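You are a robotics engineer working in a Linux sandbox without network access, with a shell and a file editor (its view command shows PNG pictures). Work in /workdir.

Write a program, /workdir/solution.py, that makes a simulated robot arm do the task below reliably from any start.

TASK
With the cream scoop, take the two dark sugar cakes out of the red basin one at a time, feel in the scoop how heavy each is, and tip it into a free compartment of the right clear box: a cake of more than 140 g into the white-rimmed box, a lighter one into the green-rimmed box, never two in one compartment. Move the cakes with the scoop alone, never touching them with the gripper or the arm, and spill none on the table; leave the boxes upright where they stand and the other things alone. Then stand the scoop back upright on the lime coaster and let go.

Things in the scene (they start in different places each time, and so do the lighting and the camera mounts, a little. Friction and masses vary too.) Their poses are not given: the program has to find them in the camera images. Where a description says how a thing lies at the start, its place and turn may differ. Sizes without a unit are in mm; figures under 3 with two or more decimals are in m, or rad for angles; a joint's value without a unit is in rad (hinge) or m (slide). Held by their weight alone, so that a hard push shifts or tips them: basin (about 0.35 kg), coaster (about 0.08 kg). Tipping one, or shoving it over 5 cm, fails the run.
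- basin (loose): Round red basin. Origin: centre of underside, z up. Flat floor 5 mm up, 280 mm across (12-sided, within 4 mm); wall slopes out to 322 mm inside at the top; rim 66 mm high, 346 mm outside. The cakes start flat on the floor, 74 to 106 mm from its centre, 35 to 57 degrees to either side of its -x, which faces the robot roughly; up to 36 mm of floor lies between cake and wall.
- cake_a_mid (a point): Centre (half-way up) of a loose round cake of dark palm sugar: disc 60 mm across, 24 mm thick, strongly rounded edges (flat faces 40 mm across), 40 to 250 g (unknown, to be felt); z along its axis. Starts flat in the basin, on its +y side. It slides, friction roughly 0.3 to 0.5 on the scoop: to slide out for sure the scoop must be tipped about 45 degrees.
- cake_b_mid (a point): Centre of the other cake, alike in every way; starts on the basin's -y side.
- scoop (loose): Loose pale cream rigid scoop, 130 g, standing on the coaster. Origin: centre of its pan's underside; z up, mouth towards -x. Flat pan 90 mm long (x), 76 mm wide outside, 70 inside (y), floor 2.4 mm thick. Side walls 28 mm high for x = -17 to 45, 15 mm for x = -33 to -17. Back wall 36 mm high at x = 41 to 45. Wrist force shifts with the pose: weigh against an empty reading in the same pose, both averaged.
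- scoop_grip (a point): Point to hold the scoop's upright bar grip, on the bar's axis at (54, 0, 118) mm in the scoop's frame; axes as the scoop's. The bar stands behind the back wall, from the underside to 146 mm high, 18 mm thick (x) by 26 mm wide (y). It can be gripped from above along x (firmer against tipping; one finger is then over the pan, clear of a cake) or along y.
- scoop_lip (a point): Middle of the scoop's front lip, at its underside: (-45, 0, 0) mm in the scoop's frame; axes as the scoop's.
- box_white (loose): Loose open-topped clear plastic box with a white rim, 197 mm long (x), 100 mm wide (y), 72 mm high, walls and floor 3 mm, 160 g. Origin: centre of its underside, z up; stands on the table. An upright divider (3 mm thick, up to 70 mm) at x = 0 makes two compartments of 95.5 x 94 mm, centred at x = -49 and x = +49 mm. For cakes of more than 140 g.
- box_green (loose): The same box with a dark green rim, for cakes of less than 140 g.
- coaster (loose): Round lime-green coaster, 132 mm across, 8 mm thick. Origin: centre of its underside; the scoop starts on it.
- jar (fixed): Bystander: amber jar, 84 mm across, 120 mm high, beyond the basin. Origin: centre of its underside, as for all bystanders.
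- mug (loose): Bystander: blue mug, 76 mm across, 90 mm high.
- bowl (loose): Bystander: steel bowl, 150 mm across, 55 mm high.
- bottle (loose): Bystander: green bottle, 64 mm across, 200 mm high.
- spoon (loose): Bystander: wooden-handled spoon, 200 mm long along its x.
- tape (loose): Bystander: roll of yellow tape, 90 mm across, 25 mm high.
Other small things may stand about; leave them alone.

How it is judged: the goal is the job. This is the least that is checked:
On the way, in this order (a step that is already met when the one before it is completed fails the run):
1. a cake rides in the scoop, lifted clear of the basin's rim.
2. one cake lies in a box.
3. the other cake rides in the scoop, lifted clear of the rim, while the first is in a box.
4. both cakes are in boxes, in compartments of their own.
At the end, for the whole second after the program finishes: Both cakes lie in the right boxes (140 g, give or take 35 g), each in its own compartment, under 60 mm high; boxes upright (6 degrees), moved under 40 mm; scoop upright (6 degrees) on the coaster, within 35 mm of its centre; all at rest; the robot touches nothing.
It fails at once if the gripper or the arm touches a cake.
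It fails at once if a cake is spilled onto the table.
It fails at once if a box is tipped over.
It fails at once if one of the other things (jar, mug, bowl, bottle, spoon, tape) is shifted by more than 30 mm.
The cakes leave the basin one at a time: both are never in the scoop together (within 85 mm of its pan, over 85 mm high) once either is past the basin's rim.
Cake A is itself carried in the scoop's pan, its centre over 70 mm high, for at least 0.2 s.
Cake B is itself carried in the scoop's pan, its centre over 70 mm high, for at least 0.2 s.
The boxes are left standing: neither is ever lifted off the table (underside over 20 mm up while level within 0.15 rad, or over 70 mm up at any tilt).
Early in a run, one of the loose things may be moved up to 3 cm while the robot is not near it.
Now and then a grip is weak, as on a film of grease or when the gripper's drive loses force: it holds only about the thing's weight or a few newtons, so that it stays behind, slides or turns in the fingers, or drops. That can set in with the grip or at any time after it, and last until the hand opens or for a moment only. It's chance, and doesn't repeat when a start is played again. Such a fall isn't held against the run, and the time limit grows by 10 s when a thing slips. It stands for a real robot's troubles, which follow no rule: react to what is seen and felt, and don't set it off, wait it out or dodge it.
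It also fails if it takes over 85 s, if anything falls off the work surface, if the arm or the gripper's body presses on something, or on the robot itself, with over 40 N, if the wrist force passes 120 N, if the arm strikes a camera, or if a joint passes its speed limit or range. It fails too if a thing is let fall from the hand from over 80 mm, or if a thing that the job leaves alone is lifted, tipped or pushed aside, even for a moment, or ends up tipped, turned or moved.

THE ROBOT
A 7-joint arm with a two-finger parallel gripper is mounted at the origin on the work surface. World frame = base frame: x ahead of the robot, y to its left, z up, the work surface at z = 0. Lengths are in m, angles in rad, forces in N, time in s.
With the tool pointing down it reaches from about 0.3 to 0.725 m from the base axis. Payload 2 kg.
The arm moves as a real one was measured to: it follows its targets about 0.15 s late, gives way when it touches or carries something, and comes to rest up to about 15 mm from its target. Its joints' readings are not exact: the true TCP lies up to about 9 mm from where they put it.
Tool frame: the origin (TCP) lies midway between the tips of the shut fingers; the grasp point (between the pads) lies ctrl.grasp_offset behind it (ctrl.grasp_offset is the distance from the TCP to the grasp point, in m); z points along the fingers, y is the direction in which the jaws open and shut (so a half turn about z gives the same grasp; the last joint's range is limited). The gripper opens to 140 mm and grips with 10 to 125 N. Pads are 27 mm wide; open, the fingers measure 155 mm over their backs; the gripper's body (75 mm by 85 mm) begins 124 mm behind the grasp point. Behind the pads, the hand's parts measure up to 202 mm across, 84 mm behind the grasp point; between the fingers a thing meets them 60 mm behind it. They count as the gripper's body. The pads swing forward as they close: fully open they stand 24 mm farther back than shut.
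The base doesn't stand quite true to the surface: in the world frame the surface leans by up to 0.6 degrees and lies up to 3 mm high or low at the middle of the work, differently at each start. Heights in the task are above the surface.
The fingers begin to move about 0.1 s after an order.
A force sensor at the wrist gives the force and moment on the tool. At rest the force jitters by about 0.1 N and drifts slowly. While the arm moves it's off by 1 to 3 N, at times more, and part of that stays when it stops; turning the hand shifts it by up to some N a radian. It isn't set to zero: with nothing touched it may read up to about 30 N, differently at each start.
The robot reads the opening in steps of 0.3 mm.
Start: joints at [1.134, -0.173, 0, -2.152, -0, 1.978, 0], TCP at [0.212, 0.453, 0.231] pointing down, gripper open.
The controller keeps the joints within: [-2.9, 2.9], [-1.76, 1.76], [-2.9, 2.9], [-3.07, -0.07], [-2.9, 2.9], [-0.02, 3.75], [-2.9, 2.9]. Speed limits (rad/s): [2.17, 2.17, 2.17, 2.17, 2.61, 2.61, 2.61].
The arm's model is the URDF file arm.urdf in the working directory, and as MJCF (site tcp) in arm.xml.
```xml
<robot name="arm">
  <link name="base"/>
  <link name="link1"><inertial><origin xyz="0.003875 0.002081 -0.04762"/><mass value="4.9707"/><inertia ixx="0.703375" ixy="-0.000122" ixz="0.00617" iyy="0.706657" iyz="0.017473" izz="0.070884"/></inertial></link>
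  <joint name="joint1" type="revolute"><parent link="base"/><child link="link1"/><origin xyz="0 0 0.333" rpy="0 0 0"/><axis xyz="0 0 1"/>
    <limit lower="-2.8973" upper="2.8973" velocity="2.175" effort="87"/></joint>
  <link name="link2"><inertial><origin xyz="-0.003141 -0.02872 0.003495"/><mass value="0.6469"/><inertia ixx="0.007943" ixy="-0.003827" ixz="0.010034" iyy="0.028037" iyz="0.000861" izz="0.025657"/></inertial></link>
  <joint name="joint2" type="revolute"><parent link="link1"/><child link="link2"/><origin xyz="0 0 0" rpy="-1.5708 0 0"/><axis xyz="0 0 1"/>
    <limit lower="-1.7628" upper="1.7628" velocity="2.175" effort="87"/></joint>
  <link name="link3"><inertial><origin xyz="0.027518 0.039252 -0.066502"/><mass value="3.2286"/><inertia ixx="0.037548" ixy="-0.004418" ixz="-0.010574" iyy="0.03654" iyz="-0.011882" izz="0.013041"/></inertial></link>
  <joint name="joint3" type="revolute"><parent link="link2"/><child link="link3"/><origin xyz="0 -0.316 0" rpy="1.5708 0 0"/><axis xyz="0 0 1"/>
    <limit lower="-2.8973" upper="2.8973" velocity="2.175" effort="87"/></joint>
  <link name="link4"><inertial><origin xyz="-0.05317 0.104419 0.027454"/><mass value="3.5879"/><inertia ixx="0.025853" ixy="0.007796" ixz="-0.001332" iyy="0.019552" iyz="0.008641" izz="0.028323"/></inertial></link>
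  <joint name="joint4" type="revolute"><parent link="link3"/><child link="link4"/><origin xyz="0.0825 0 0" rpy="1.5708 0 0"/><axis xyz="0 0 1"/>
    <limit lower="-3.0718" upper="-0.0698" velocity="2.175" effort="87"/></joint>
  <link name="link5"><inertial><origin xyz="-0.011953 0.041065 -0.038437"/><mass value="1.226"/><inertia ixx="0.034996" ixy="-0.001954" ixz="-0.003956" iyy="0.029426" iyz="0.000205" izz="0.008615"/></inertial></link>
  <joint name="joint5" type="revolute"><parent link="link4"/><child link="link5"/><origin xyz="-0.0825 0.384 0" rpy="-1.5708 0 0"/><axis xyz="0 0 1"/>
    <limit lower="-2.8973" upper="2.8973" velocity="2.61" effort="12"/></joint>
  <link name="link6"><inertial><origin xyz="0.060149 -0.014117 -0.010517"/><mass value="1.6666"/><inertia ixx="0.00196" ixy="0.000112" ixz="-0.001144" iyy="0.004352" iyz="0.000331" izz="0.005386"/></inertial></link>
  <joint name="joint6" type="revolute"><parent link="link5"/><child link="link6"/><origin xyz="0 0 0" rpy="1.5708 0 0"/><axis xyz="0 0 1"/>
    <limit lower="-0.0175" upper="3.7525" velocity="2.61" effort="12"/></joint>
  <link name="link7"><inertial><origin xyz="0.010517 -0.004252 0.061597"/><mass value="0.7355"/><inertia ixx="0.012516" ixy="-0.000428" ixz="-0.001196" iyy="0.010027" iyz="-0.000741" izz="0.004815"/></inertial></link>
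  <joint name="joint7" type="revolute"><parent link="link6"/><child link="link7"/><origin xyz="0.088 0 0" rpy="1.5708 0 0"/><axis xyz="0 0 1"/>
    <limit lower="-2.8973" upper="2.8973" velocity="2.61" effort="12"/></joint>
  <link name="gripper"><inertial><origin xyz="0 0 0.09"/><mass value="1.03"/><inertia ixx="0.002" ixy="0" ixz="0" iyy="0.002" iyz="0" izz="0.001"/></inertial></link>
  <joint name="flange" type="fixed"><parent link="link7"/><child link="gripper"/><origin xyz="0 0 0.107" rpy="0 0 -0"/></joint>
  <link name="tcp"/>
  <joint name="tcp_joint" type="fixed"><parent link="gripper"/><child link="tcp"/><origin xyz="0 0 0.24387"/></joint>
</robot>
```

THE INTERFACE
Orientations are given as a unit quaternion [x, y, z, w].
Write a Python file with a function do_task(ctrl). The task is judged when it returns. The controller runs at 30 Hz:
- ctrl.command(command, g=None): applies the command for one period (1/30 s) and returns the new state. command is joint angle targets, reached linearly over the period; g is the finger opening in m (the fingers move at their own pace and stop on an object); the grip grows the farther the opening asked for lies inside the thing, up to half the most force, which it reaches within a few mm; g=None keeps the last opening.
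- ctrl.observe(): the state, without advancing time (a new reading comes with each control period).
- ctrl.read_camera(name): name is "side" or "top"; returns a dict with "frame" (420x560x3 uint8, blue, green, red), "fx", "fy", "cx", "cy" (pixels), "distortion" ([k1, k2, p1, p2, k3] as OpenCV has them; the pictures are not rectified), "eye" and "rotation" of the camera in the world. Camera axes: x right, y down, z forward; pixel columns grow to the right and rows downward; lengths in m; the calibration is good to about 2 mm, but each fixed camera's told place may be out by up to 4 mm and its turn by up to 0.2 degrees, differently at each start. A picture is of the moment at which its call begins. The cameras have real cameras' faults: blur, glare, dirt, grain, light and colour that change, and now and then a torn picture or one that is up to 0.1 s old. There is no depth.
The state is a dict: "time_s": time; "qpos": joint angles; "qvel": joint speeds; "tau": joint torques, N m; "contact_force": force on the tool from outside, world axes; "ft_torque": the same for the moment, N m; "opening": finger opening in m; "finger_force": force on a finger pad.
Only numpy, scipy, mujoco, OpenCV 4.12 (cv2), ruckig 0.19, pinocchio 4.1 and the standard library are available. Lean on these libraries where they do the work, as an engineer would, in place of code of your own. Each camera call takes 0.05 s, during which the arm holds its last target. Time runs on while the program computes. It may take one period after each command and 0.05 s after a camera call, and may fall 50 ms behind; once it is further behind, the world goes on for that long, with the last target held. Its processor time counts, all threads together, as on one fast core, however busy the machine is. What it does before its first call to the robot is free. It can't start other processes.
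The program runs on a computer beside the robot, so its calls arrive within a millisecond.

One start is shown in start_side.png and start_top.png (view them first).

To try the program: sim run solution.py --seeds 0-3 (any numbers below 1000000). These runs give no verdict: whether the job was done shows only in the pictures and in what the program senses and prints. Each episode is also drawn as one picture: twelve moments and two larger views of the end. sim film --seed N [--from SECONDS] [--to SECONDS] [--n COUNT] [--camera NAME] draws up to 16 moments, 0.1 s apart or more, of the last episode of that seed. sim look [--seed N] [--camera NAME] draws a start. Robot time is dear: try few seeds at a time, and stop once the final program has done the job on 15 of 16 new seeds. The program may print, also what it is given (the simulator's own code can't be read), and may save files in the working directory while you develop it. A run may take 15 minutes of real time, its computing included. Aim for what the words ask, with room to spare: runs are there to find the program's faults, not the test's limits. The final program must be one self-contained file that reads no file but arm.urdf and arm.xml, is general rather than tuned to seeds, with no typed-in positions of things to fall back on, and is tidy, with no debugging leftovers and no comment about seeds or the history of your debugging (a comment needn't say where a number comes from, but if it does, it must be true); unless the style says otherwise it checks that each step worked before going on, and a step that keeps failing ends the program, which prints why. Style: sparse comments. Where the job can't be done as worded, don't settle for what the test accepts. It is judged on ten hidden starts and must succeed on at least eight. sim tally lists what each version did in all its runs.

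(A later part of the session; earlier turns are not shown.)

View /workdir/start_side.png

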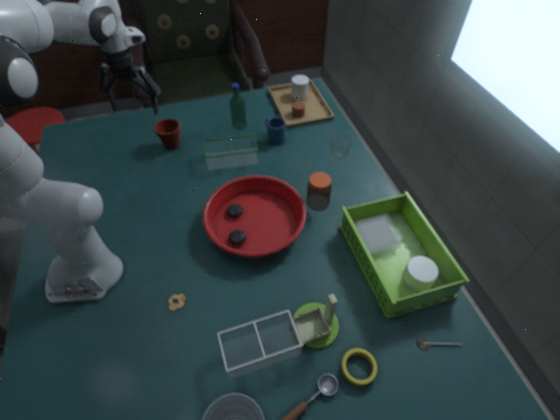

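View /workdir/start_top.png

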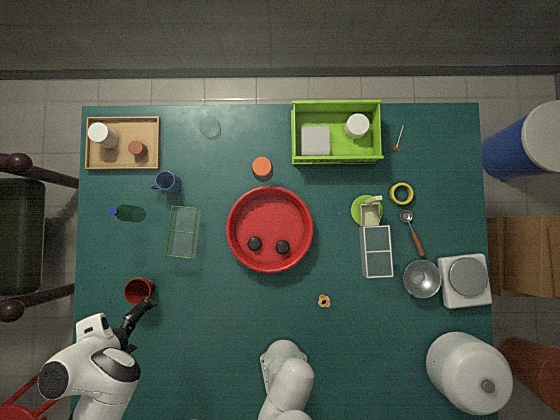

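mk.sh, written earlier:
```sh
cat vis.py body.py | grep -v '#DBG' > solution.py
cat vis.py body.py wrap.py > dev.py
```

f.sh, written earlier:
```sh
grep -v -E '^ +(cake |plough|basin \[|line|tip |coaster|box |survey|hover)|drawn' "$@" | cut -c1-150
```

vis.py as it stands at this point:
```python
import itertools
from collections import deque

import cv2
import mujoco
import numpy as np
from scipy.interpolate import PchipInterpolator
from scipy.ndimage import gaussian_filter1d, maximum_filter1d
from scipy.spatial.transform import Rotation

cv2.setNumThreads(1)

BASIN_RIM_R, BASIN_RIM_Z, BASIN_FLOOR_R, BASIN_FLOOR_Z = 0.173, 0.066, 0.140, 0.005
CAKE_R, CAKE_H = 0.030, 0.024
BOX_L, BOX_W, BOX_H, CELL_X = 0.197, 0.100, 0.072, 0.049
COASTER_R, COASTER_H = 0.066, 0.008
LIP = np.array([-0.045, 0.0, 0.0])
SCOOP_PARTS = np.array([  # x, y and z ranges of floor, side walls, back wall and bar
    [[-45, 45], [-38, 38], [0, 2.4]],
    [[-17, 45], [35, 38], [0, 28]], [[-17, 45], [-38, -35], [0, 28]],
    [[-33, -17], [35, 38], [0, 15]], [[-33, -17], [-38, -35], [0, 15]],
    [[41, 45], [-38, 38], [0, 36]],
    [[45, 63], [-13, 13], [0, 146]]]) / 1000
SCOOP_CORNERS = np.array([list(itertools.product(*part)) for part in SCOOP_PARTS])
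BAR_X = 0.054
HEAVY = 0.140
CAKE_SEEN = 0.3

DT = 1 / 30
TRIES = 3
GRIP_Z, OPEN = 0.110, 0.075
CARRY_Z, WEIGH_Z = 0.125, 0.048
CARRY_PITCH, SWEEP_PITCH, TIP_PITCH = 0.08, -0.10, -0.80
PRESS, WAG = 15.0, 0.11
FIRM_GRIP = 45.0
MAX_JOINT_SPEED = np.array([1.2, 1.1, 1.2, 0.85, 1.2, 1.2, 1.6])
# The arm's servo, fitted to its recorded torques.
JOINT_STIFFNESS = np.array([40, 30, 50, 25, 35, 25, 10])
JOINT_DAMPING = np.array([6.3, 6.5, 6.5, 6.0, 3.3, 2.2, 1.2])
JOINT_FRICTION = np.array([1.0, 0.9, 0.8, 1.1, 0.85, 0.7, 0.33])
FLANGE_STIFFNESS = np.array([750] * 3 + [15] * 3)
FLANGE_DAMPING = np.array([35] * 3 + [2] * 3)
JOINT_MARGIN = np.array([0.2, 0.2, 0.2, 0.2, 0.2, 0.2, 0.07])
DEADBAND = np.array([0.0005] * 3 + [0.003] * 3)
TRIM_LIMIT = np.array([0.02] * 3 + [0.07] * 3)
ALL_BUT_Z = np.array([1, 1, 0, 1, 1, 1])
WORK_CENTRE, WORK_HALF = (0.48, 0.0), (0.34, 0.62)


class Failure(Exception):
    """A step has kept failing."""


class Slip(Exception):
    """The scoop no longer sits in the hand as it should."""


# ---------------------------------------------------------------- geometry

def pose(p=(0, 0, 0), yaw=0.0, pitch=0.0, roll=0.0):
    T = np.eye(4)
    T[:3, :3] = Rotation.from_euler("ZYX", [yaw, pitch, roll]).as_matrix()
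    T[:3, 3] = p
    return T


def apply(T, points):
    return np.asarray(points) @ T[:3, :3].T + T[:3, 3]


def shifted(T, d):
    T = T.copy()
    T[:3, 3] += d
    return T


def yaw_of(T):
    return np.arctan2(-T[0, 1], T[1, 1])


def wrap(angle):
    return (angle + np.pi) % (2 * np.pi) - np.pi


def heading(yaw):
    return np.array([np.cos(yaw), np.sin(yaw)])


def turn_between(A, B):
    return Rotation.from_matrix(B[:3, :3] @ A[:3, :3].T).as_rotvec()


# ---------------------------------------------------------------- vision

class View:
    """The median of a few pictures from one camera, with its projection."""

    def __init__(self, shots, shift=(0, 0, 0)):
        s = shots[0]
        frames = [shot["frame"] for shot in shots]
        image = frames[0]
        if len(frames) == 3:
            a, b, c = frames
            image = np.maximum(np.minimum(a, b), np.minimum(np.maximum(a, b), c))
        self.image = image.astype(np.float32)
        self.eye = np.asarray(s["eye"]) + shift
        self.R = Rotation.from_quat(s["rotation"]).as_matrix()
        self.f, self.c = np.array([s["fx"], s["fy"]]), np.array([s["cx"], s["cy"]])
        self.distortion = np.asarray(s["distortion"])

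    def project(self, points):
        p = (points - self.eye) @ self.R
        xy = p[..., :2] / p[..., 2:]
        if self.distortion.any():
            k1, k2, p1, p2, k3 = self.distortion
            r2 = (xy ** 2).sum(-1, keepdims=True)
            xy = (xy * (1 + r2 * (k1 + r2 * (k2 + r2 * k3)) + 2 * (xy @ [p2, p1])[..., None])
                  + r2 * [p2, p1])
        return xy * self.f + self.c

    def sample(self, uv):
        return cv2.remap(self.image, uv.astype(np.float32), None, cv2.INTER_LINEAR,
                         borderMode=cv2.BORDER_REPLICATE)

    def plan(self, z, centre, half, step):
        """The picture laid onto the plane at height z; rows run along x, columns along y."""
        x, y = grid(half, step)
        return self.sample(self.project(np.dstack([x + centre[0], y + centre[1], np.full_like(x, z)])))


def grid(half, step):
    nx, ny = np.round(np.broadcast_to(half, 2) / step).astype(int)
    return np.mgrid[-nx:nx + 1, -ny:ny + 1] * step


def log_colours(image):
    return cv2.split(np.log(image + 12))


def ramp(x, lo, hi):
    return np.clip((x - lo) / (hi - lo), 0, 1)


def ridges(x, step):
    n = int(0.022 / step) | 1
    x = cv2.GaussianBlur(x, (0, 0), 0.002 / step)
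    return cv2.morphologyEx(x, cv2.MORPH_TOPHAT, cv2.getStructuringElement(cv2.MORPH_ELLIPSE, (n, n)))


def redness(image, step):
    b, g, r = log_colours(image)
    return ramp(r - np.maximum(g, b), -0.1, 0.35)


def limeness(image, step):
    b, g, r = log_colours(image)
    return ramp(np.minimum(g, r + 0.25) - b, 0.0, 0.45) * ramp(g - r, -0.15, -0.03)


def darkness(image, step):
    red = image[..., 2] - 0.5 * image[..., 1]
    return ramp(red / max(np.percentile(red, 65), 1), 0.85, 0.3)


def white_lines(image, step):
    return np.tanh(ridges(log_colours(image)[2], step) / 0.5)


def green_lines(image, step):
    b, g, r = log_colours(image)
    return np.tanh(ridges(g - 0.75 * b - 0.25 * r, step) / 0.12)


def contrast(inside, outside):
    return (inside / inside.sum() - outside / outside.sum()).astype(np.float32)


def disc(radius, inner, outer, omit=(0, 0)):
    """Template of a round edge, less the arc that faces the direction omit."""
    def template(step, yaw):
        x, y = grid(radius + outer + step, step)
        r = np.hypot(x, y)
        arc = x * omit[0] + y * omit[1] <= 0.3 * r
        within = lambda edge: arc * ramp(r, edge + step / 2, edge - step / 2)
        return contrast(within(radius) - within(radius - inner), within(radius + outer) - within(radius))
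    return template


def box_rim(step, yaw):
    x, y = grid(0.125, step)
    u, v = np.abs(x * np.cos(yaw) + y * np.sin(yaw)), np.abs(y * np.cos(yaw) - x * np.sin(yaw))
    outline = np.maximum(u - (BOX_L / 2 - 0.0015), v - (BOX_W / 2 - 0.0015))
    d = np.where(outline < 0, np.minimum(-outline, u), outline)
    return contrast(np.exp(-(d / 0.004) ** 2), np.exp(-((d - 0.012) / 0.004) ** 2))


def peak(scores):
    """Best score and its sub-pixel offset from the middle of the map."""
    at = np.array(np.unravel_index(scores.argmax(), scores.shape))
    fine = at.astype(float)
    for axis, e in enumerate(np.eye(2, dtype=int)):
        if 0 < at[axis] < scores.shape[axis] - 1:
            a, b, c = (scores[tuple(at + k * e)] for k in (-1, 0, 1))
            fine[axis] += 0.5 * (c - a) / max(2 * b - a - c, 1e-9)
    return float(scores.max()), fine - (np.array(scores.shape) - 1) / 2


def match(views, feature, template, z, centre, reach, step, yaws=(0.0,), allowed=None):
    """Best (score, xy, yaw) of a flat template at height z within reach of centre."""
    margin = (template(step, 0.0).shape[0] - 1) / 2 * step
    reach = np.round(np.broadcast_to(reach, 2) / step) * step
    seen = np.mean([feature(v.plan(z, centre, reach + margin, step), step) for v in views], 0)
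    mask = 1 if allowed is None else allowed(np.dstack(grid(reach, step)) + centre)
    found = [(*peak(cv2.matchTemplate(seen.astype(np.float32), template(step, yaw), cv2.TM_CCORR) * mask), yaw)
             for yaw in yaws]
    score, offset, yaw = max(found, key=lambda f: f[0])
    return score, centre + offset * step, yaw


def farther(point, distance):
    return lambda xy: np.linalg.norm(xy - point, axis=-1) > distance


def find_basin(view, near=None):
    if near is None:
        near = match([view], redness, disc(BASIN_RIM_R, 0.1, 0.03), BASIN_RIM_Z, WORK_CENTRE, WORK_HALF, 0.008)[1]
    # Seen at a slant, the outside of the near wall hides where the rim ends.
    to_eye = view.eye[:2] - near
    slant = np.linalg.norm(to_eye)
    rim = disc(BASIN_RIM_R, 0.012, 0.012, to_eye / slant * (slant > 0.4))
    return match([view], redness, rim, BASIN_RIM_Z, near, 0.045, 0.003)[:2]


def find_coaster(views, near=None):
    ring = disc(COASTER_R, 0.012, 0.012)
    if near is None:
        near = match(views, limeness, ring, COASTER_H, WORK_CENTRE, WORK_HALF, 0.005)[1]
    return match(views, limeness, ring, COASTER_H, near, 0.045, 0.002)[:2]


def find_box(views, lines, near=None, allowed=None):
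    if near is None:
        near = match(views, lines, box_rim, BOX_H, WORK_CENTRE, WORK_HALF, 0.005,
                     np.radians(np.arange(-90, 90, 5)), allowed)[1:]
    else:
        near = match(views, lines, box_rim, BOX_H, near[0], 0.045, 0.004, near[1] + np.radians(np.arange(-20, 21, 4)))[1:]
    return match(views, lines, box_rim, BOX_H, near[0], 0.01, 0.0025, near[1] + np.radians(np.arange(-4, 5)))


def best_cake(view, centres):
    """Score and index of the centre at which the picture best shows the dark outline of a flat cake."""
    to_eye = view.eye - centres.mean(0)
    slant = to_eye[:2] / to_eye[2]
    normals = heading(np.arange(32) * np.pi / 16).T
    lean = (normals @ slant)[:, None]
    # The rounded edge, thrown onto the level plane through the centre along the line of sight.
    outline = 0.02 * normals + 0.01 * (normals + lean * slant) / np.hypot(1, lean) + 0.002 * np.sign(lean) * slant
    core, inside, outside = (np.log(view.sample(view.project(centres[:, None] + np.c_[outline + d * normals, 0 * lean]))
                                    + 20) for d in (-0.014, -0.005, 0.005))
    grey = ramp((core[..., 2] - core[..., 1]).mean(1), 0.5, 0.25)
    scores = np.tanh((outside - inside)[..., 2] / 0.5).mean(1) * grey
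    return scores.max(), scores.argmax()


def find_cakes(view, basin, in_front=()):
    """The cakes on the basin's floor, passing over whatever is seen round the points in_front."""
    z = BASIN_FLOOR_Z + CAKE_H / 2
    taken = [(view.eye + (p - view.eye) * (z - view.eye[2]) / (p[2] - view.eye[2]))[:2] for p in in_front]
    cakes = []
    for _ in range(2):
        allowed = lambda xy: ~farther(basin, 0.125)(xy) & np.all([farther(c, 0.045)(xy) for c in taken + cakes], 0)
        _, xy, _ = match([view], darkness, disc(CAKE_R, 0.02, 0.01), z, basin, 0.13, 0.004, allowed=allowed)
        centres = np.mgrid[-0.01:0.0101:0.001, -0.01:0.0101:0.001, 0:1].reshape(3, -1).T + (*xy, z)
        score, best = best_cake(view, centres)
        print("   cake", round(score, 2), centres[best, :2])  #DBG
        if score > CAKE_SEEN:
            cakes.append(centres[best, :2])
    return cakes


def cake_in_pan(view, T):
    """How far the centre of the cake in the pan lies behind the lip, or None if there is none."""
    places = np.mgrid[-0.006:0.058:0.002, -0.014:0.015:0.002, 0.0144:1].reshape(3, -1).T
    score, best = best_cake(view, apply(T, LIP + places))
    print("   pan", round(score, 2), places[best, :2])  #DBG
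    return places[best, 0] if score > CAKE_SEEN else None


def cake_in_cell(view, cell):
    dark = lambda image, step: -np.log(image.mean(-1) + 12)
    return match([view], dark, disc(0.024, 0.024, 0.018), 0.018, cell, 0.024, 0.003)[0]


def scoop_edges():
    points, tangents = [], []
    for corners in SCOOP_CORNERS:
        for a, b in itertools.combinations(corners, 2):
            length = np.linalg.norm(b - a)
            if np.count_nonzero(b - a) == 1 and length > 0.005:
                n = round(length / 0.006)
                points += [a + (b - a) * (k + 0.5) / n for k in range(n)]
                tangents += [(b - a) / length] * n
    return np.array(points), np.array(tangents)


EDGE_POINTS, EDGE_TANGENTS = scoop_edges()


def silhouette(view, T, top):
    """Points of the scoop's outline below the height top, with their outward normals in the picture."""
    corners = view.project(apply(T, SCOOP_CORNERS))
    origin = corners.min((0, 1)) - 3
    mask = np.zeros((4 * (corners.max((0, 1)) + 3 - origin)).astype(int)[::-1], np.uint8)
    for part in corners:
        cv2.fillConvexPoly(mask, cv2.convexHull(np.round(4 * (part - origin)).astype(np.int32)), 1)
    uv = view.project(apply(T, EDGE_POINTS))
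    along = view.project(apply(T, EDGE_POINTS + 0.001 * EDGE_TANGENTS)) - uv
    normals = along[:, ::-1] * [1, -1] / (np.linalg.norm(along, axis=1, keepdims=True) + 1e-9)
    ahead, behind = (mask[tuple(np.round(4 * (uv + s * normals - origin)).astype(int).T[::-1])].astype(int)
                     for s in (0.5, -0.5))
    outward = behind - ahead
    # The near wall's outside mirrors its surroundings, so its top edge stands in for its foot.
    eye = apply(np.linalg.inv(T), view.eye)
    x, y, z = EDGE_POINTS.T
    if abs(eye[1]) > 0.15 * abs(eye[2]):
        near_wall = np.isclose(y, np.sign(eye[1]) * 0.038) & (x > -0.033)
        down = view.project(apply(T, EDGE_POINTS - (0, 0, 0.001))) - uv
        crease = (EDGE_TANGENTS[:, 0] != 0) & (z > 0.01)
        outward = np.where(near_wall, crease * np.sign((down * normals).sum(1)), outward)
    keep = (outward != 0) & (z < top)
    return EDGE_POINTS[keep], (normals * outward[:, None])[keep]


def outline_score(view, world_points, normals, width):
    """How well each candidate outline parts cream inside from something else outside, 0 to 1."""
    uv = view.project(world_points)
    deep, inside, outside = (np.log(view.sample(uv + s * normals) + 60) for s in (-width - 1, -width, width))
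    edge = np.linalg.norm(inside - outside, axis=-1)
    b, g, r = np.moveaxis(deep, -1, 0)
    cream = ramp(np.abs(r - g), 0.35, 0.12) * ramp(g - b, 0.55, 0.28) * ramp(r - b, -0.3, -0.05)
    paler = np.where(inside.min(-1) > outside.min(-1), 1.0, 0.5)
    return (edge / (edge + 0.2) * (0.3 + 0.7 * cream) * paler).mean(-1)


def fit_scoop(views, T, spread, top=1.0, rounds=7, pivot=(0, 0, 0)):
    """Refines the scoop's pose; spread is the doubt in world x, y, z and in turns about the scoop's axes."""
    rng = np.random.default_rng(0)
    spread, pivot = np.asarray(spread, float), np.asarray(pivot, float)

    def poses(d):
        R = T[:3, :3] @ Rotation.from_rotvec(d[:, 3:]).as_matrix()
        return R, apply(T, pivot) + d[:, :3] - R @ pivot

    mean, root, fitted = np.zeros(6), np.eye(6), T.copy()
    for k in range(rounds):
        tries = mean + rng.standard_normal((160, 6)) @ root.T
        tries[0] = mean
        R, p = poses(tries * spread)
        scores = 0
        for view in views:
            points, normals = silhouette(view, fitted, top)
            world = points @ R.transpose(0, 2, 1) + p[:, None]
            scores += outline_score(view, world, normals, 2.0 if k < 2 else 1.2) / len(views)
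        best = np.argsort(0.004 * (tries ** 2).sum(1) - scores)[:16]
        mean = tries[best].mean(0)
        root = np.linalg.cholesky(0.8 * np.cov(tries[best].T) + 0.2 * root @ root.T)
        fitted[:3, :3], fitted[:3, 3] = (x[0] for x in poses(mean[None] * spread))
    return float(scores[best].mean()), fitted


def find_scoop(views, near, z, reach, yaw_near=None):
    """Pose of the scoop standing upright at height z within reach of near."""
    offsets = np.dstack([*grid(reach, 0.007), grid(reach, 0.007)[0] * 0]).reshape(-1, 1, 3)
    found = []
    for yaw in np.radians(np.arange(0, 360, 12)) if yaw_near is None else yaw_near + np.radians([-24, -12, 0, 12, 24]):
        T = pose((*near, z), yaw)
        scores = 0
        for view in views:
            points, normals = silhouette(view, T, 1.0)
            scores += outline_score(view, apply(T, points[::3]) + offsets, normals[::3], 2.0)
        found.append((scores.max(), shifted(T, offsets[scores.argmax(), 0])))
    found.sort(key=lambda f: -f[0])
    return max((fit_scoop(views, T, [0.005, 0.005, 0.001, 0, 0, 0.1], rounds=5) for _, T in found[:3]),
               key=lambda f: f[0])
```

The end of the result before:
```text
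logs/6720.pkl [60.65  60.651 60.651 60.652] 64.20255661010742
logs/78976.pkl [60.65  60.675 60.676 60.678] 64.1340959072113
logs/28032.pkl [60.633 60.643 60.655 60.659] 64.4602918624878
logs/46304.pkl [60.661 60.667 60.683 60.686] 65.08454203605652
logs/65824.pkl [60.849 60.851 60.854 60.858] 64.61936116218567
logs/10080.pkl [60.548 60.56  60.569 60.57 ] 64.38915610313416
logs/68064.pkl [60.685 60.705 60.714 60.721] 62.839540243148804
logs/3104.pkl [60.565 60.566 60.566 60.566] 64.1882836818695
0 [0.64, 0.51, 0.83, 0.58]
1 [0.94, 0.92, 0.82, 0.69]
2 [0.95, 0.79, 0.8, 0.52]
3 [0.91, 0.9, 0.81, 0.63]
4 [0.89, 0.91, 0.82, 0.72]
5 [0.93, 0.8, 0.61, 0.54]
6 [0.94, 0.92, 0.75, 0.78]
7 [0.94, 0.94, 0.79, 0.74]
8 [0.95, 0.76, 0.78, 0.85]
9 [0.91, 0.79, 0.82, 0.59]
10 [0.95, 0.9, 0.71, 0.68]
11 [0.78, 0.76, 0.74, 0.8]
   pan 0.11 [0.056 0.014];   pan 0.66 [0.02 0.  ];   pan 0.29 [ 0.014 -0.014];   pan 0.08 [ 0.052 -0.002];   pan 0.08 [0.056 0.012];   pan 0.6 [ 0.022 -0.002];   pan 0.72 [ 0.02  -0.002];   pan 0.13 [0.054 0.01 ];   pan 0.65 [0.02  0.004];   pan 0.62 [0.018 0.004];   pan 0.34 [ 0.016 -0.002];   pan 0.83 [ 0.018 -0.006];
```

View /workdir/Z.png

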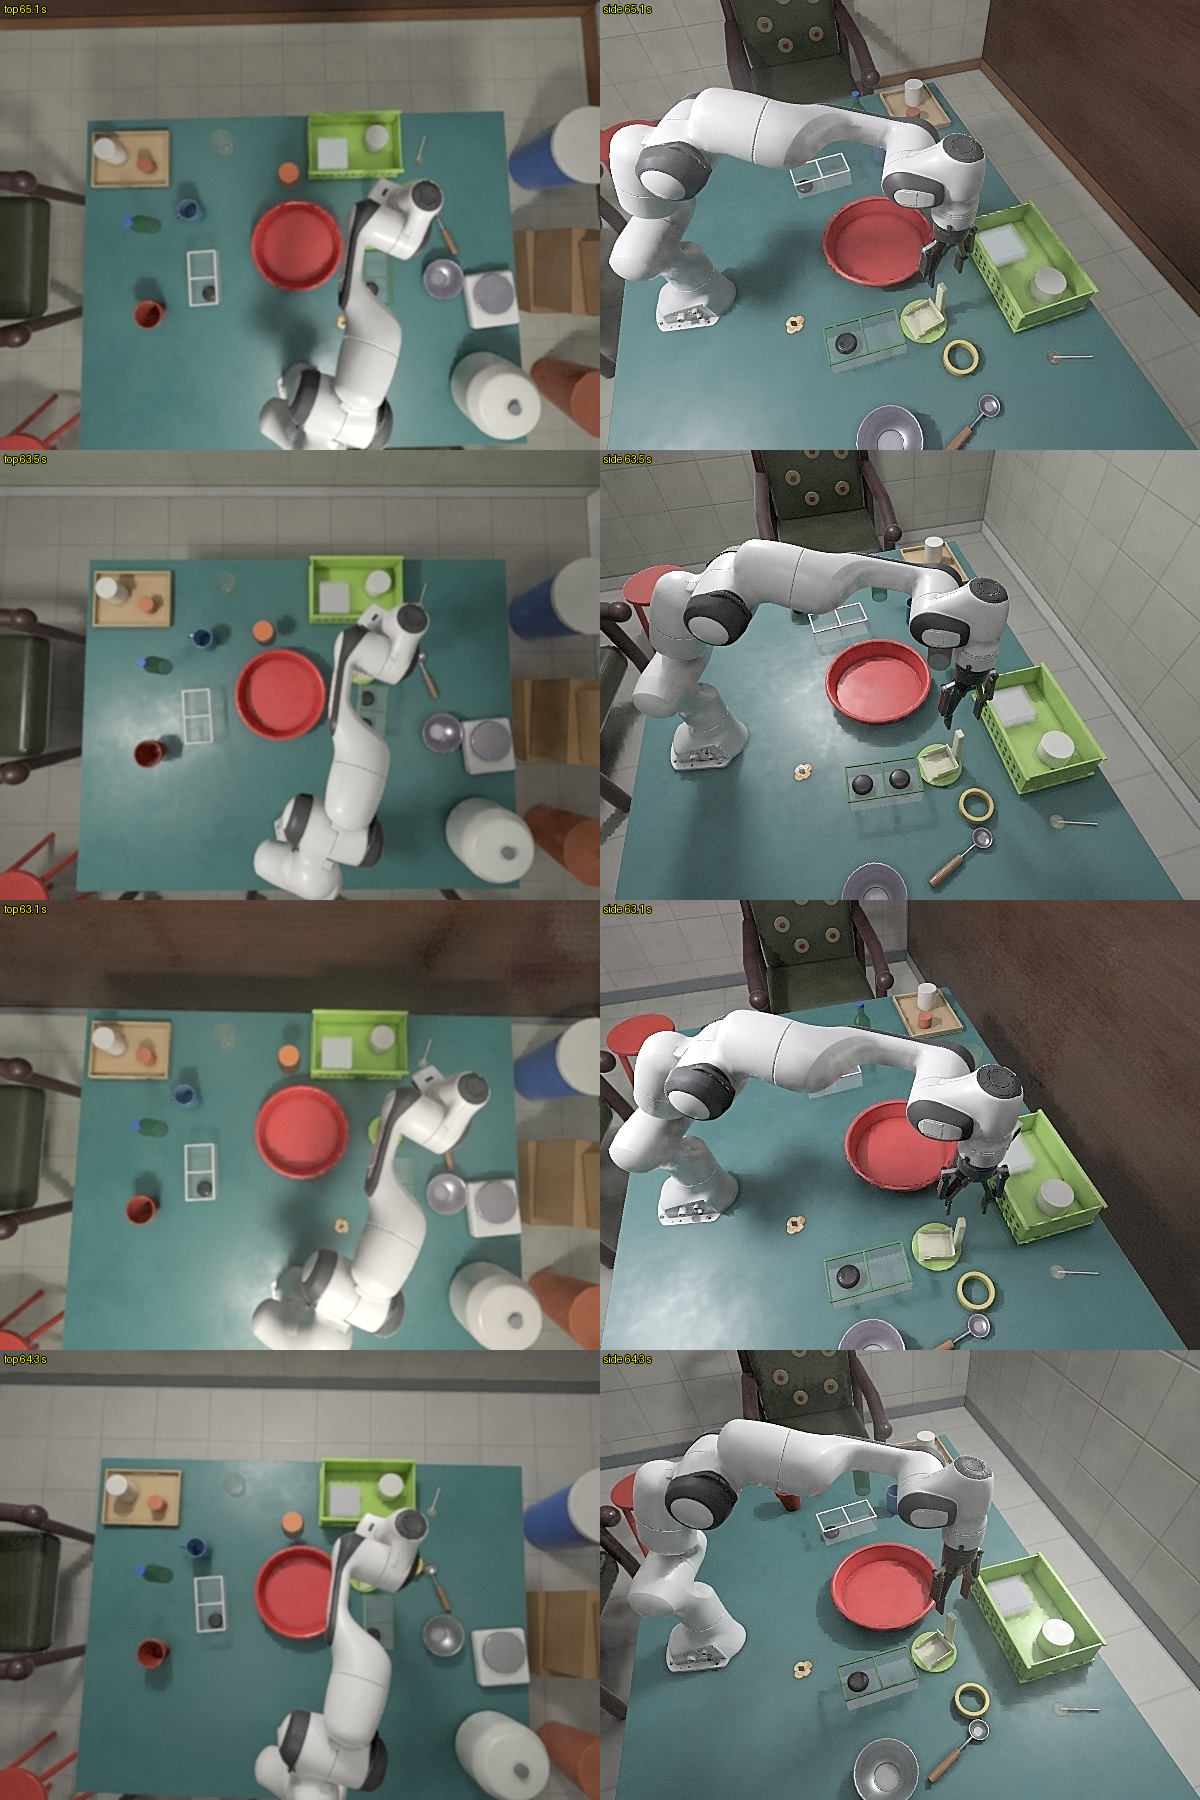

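```bash
cd /workdir; sed -i 's/^FIRM_GRIP = 45.0/FIRM_GRIP = 50.0/' vis.py; sh mk.sh; cat > inj.py <<'E'

FAULTS={68064:[('weak',6.2),('weak',21.5)],3104:[('drop',6.45),('drop',26.0)],10080:[('weak',22.2)],6720:[('drop',19.8),('weak',59)],46304:[('weak',25.5),('drop',62)]}
def _hook(s,g):
    if not hasattr(s,'F'): s.F=list(FAULTS.get(abs(hash(s.P[0][2]['eye'][0]))%100000,[])); s.on=None
    t=s.c.observe()['time_s']
    if g!=0.0: s.on=None
    elif s.F and t>s.F[0][1] and s.c.observe()['finger_force']>55: s.on=(s.F.pop(0)[0],t); print('INJECT',s.on)
    if s.on:
        if s.on[0]=='weak': return .0172
        if t-s.on[1]<.3: return .024
        s.on=None
    return g
E
cat dev.py inj.py > devi.py; time sim run devi.py --seeds 3,5,6,7,8 > r2.txt; sh f.sh r2.txt | grep -v -E '^ +(grip|load|sunk)'
```

```text
seed 3: stopped at 85.00 s: out of time (85.0 s, 3.18 s of it while the program computed)
  peaks (forces smoothed over 0.04 s; joint_speed as a share of its limit): {'wrist_N': 17.65, 'joint_speed': 0.61}
  printed:
    Traceback (most recent call last):
      File "/workdir/devi.py", line 1045, in do_task
        try: _real(p)
             ~~~~~^^^
      File "/workdir/devi.py", line 1025, in do_task
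        job.run()
        ~~~~~~~^^
      File "/workdir/devi.py", line 1013, in run
        self.work()
        ~~~~~~~~~^^
      File "/workdir/devi.py", line 1002, in work
        self.deliver()
        ~~~~~~~~~~~~^^
      File "/workdir/devi.py", line 987, in deliver
        arm.move((level, arm.time_to(level)), (low, 0.8), (sliding, 1.7), (steep, 0.9), overlap=0.5)
        ~~~~~~~~^^^^^^^^^^^^^^^^^^^^^^^^^^^^^^^^^^^^^^^^^^^^^^^^^^^^^^^^^^^^^^^^^^^^^^^^^^^^^^^^^^^^
      File "/workdir/devi.py", line 569, in move
        self.step(path(clock(min(t, clock.x[-1]))))
        ~~~~~~~~~^^^^^^^^^^^^^^^^^^^^^^^^^^^^^^^^^^
      File "/workdir/devi.py", line 529, in step
        self.state = self.ctrl.command(self.sent, self.opening)
                     ~~~~~~~~~~~~~~~~~^^^^^^^^^^^^^^^^^^^^^^^^^
      File "/workdir/devi.py", line 1039, in command
        st = s.c.command(q, g); s.L.append(dict(st, cmd=np.array(q), g=g)); return st
    Over: ended
    
    During handling of the above exception, another exception occurred:
    
    Traceback (most recent call last):
      File "/workdir/devi.py", line 1049, in do_task
        print('LOG', k); pickle.dump((p.L, p.P), open(f'/workdir/logs/{k}.pkl', 'wb'))
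                         ~~~~~~~~~~~^^^^^^^^^^^^^^^^^^^^^^^^^^^^^^^^^^^^^^^^^^^^^^^^^^
    OSError: [Errno 27] File too large
    INJECT ('weak', 6.225)
      6.8 s: the grip has lost its force
       set down [ 0.536 -0.294  0.01   0.094 -0.   ]
       search 0.46107837500458115 [ 0.536 -0.297  0.009  0.144 -0.   ] [-0.003 -0.002]
       wide search 2 0.5787517818431653 [ 0.539 -0.297  0.008  0.111 -0.   ]
       pan 0.15 [0.054 0.014]
    INJECT ('weak', 21.5167)
     22.1 s: the grip has lost its force
       set down [ 0.58   0.006  0.008  0.002 -0.002]
       search 0.5187184721454978 [ 0.58   0.009  0.005 -0.038 -0.   ] [0.041 0.296]
       pan 0.09 [0.056 0.012]
     34.5 s: the grip has lost its force
       set down [ 0.527 -0.02   0.003  0.5   -0.002]
       search 0.5440073892951673 [ 0.53  -0.02   0.005  0.511 -0.   ] [-0.015  0.29 ]
       pan 0.08 [0.056 0.014]
       pan 0.64 [0.02  0.004]
       basin moved [-0.004 -0.006]
     54.2 s: the cake weighs 61 g and goes into the green box
       pan 0.09 [ 0.054 -0.004]
       pan 0.09 [0.056 0.012]
       cells [[0.5, -1.0], [0.26, -1.0], [0.02, 1.0], [0.05, 1.0]]
       pan 0.67 [ 0.016 -0.002]
       basin moved [-0.004 -0.005]
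     78.7 s: the cake weighs 204 g and goes into the white box
    LOG 68064
seed 5: ran (14.43 s, 2.6 s of it while the program computed)
  peaks (forces smoothed over 0.04 s; joint_speed as a share of its limit): {'wrist_N': 2.52, 'joint_speed': 0.6}
  printed:
    INJECT ('drop', 6.4833)
      7.0 s: the grip has lost its force
      7.3 s: the scoop has left the fingers
       search 0.1883486755647087 [ 0.556 -0.179  0.     0.01  -0.   ] [-0.001  0.07 ]
       wide search 2 0.3884657263602198 [ 0.721 -0.056 -0.    -1.718 -0.   ]
     10.7 s: stopped: cannot find the scoop standing upright
    LOG 3104
seed 6: stopped at 74.72 s: the program stopped with an error, or used up its computing time (74.72 s, 1.92 s of it while the program computed)
  peaks (forces smoothed over 0.04 s; joint_speed as a share of its limit): {'wrist_N': 17.07, 'joint_speed': 0.63}
  printed:
    Traceback (most recent call last):
      File "/workdir/devi.py", line 1049, in do_task
        print('LOG', k); pickle.dump((p.L, p.P), open(f'/workdir/logs/{k}.pkl', 'wb'))
                         ~~~~~~~~~~~^^^^^^^^^^^^^^^^^^^^^^^^^^^^^^^^^^^^^^^^^^^^^^^^^^
    OSError: [Errno 27] File too large
       pan 0.15 [0.056 0.014]
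       pan 0.78 [0.024 0.006]
       basin moved [-0.005 -0.002]
     21.0 s: the cake weighs 201 g and goes into the white box
    INJECT ('weak', 22.2333)
     22.8 s: the grip has lost its force
       set down [ 0.573 -0.01   0.005 -0.003 -0.001]
       search 0.6144016167226558 [ 0.57  -0.009  0.005 -0.03  -0.   ] [0.039 0.325]
       cells [[0.13, -1.0], [0.08, -1.0], [0.14, 1.0], [0.07, 1.0]]
       cells [[0.13, -1.0], [0.08, -1.0], [0.13, 1.0], [0.08, 1.0]]
       cells [[0.13, -1.0], [0.08, -1.0], [0.14, 1.0], [0.08, 1.0]]
       pan 0.78 [0.024 0.006]
     33.9 s: the cake weighs 201 g and goes into the white box
       pan 0.06 [-0.006  0.014]
       pan 0.15 [0.056 0.014]
       cells [[0.67, -1.0], [0.29, -1.0], [0.13, 1.0], [0.06, 1.0]]
       pan 0.79 [ 0.022 -0.002]
       basin moved [-0.005 -0.002]
     58.6 s: the cake weighs 41 g and goes into the green box
       pan 0.1 [0.056 0.006]
       set down [ 0.529 -0.323  0.009 -0.268  0.   ]
       search 0.6212098939654728 [ 0.529 -0.322  0.008 -0.281 -0.   ] [-0.004 -0.   ]
       cells [[0.37, -1.0], [0.02, 1.0]]
     74.3 s: done
    LOG 10080
seed 7: stopped at 89.58 s: the program stopped with an error, or used up its computing time (89.58 s, 2.42 s of it while the program computed)
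  peaks (forces smoothed over 0.04 s; joint_speed as a share of its limit): {'wrist_N': 17.56, 'joint_speed': 0.62}
  printed:
    Traceback (most recent call last):
      File "/workdir/devi.py", line 1049, in do_task
        print('LOG', k); pickle.dump((p.L, p.P), open(f'/workdir/logs/{k}.pkl', 'wb'))
                         ~~~~~~~~~~~^^^^^^^^^^^^^^^^^^^^^^^^^^^^^^^^^^^^^^^^^^^^^^^^^^
    OSError: [Errno 27] File too large
      6.4 s: the grip has lost its force
       set down [ 0.535 -0.251  0.012  0.305  0.002]
       search 0.5326253606204981 [ 0.536 -0.25   0.008  0.33  -0.   ] [-0.014 -0.007]
       pan 0.19 [0.056 0.01 ]
    INJECT ('drop', 19.825)
     20.3 s: the grip has lost its force
       set down [ 0.459 -0.03   0.005  0.813 -0.   ]
       search 0.6860614019532163 [ 0.465 -0.033  0.005  0.839 -0.   ] [-0.097  0.229]
       pan 0.17 [0.056 0.008]
       pan 0.66 [ 0.018 -0.004]
       basin moved [-0.005 -0.003]
     38.8 s: the cake weighs 189 g and goes into the white box
       pan 0.07 [ 0.056 -0.006]
       pan 0.12 [0.056 0.008]
       cells [[0.66, -1.0], [0.29, -1.0], [0.14, 1.0], [0.05, 1.0]]
    INJECT ('weak', 59.0083)
     59.5 s: the grip has lost its force
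       set down [ 0.44   0.126  0.006 -0.928 -0.003]
       search 0.5614781234752144 [ 0.441  0.127  0.005 -0.892 -0.   ] [-0.123  0.321]
       pan 0.72 [0.016 0.   ]
     73.0 s: the cake weighs 140 g and goes into the white box
       pan 0.06 [0.056 0.   ]
       set down [ 0.547 -0.245  0.009  0.308 -0.003]
       search 0.5249228930244079 [ 0.547 -0.245  0.008  0.328 -0.   ] [-0.003 -0.001]
       cells [[0.7, 1.0]]
     89.1 s: done
    LOG 6720
seed 8: stopped at 82.50 s: the program stopped with an error, or used up its computing time (82.5 s, 2.82 s of it while the program computed)
  peaks (forces smoothed over 0.04 s; joint_speed as a share of its limit): {'wrist_N': 17.14, 'joint_speed': 0.61}
  printed:
    Traceback (most recent call last):
      File "/workdir/devi.py", line 1049, in do_task
        print('LOG', k); pickle.dump((p.L, p.P), open(f'/workdir/logs/{k}.pkl', 'wb'))
                         ~~~~~~~~~~~^^^^^^^^^^^^^^^^^^^^^^^^^^^^^^^^^^^^^^^^^^^^^^^^^^
    OSError: [Errno 27] File too large
       pan 0.08 [0.056 0.008]
       pan 0.79 [0.022 0.   ]
       basin moved [-0.001 -0.004]
     20.8 s: the cake weighs 62 g and goes into the green box
    INJECT ('weak', 25.525)
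       pan 0.06 [ 0.056 -0.002]
     29.9 s: the grip has lost its force
       set down [ 0.523  0.021  0.005 -0.002 -0.   ]
       search 0.6981301860983615 [ 0.523  0.017  0.005  0.003 -0.   ] [-0.009  0.355]
       cells [[0.66, -1.0], [0.25, -1.0], [0.01, 1.0], [0.04, 1.0]]
       pan 0.08 [0.056 0.008]
       pan 0.79 [ 0.02  -0.004]
       basin moved [-0.001 -0.004]
     53.1 s: the cake weighs 243 g and goes into the white box
    INJECT ('drop', 62.0167)
     62.8 s: the scoop has left the fingers
       search 0.3530182553345331 [ 0.374 -0.367  0.    -0.392 -0.   ] [-0.162 -0.046]
       wide search 2 0.4811931554318407 [ 0.385 -0.375  0.    -1.275 -0.   ]
       cells [[0.52, -1.0], [0.38, -1.0], [0.11, 1.0], [0.14, 1.0]]
     71.4 s: the fingers missed the bar
     71.7 s: the scoop has left the fingers
       search 0.5395979019527248 [ 0.388 -0.371 -0.    -1.347 -0.   ] [-0.18  -0.077]
     76.0 s: the fingers missed the bar
     76.3 s: the scoop has left the fingers
       search 0.5215700961811429 [ 0.388 -0.374  0.    -1.305 -0.   ] [-0.178 -0.08 ]
     80.7 s: the fingers missed the bar
     81.0 s: the scoop has left the fingers
       search 0.5171683278955304 [ 0.386 -0.369  0.    -1.34  -0.   ] [-0.181 -0.075]
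     82.3 s: stopped: the scoop keeps slipping
    LOG 46304
5 run

real	4m53.068s
user	0m0.041s
sys	0m0.038s
```

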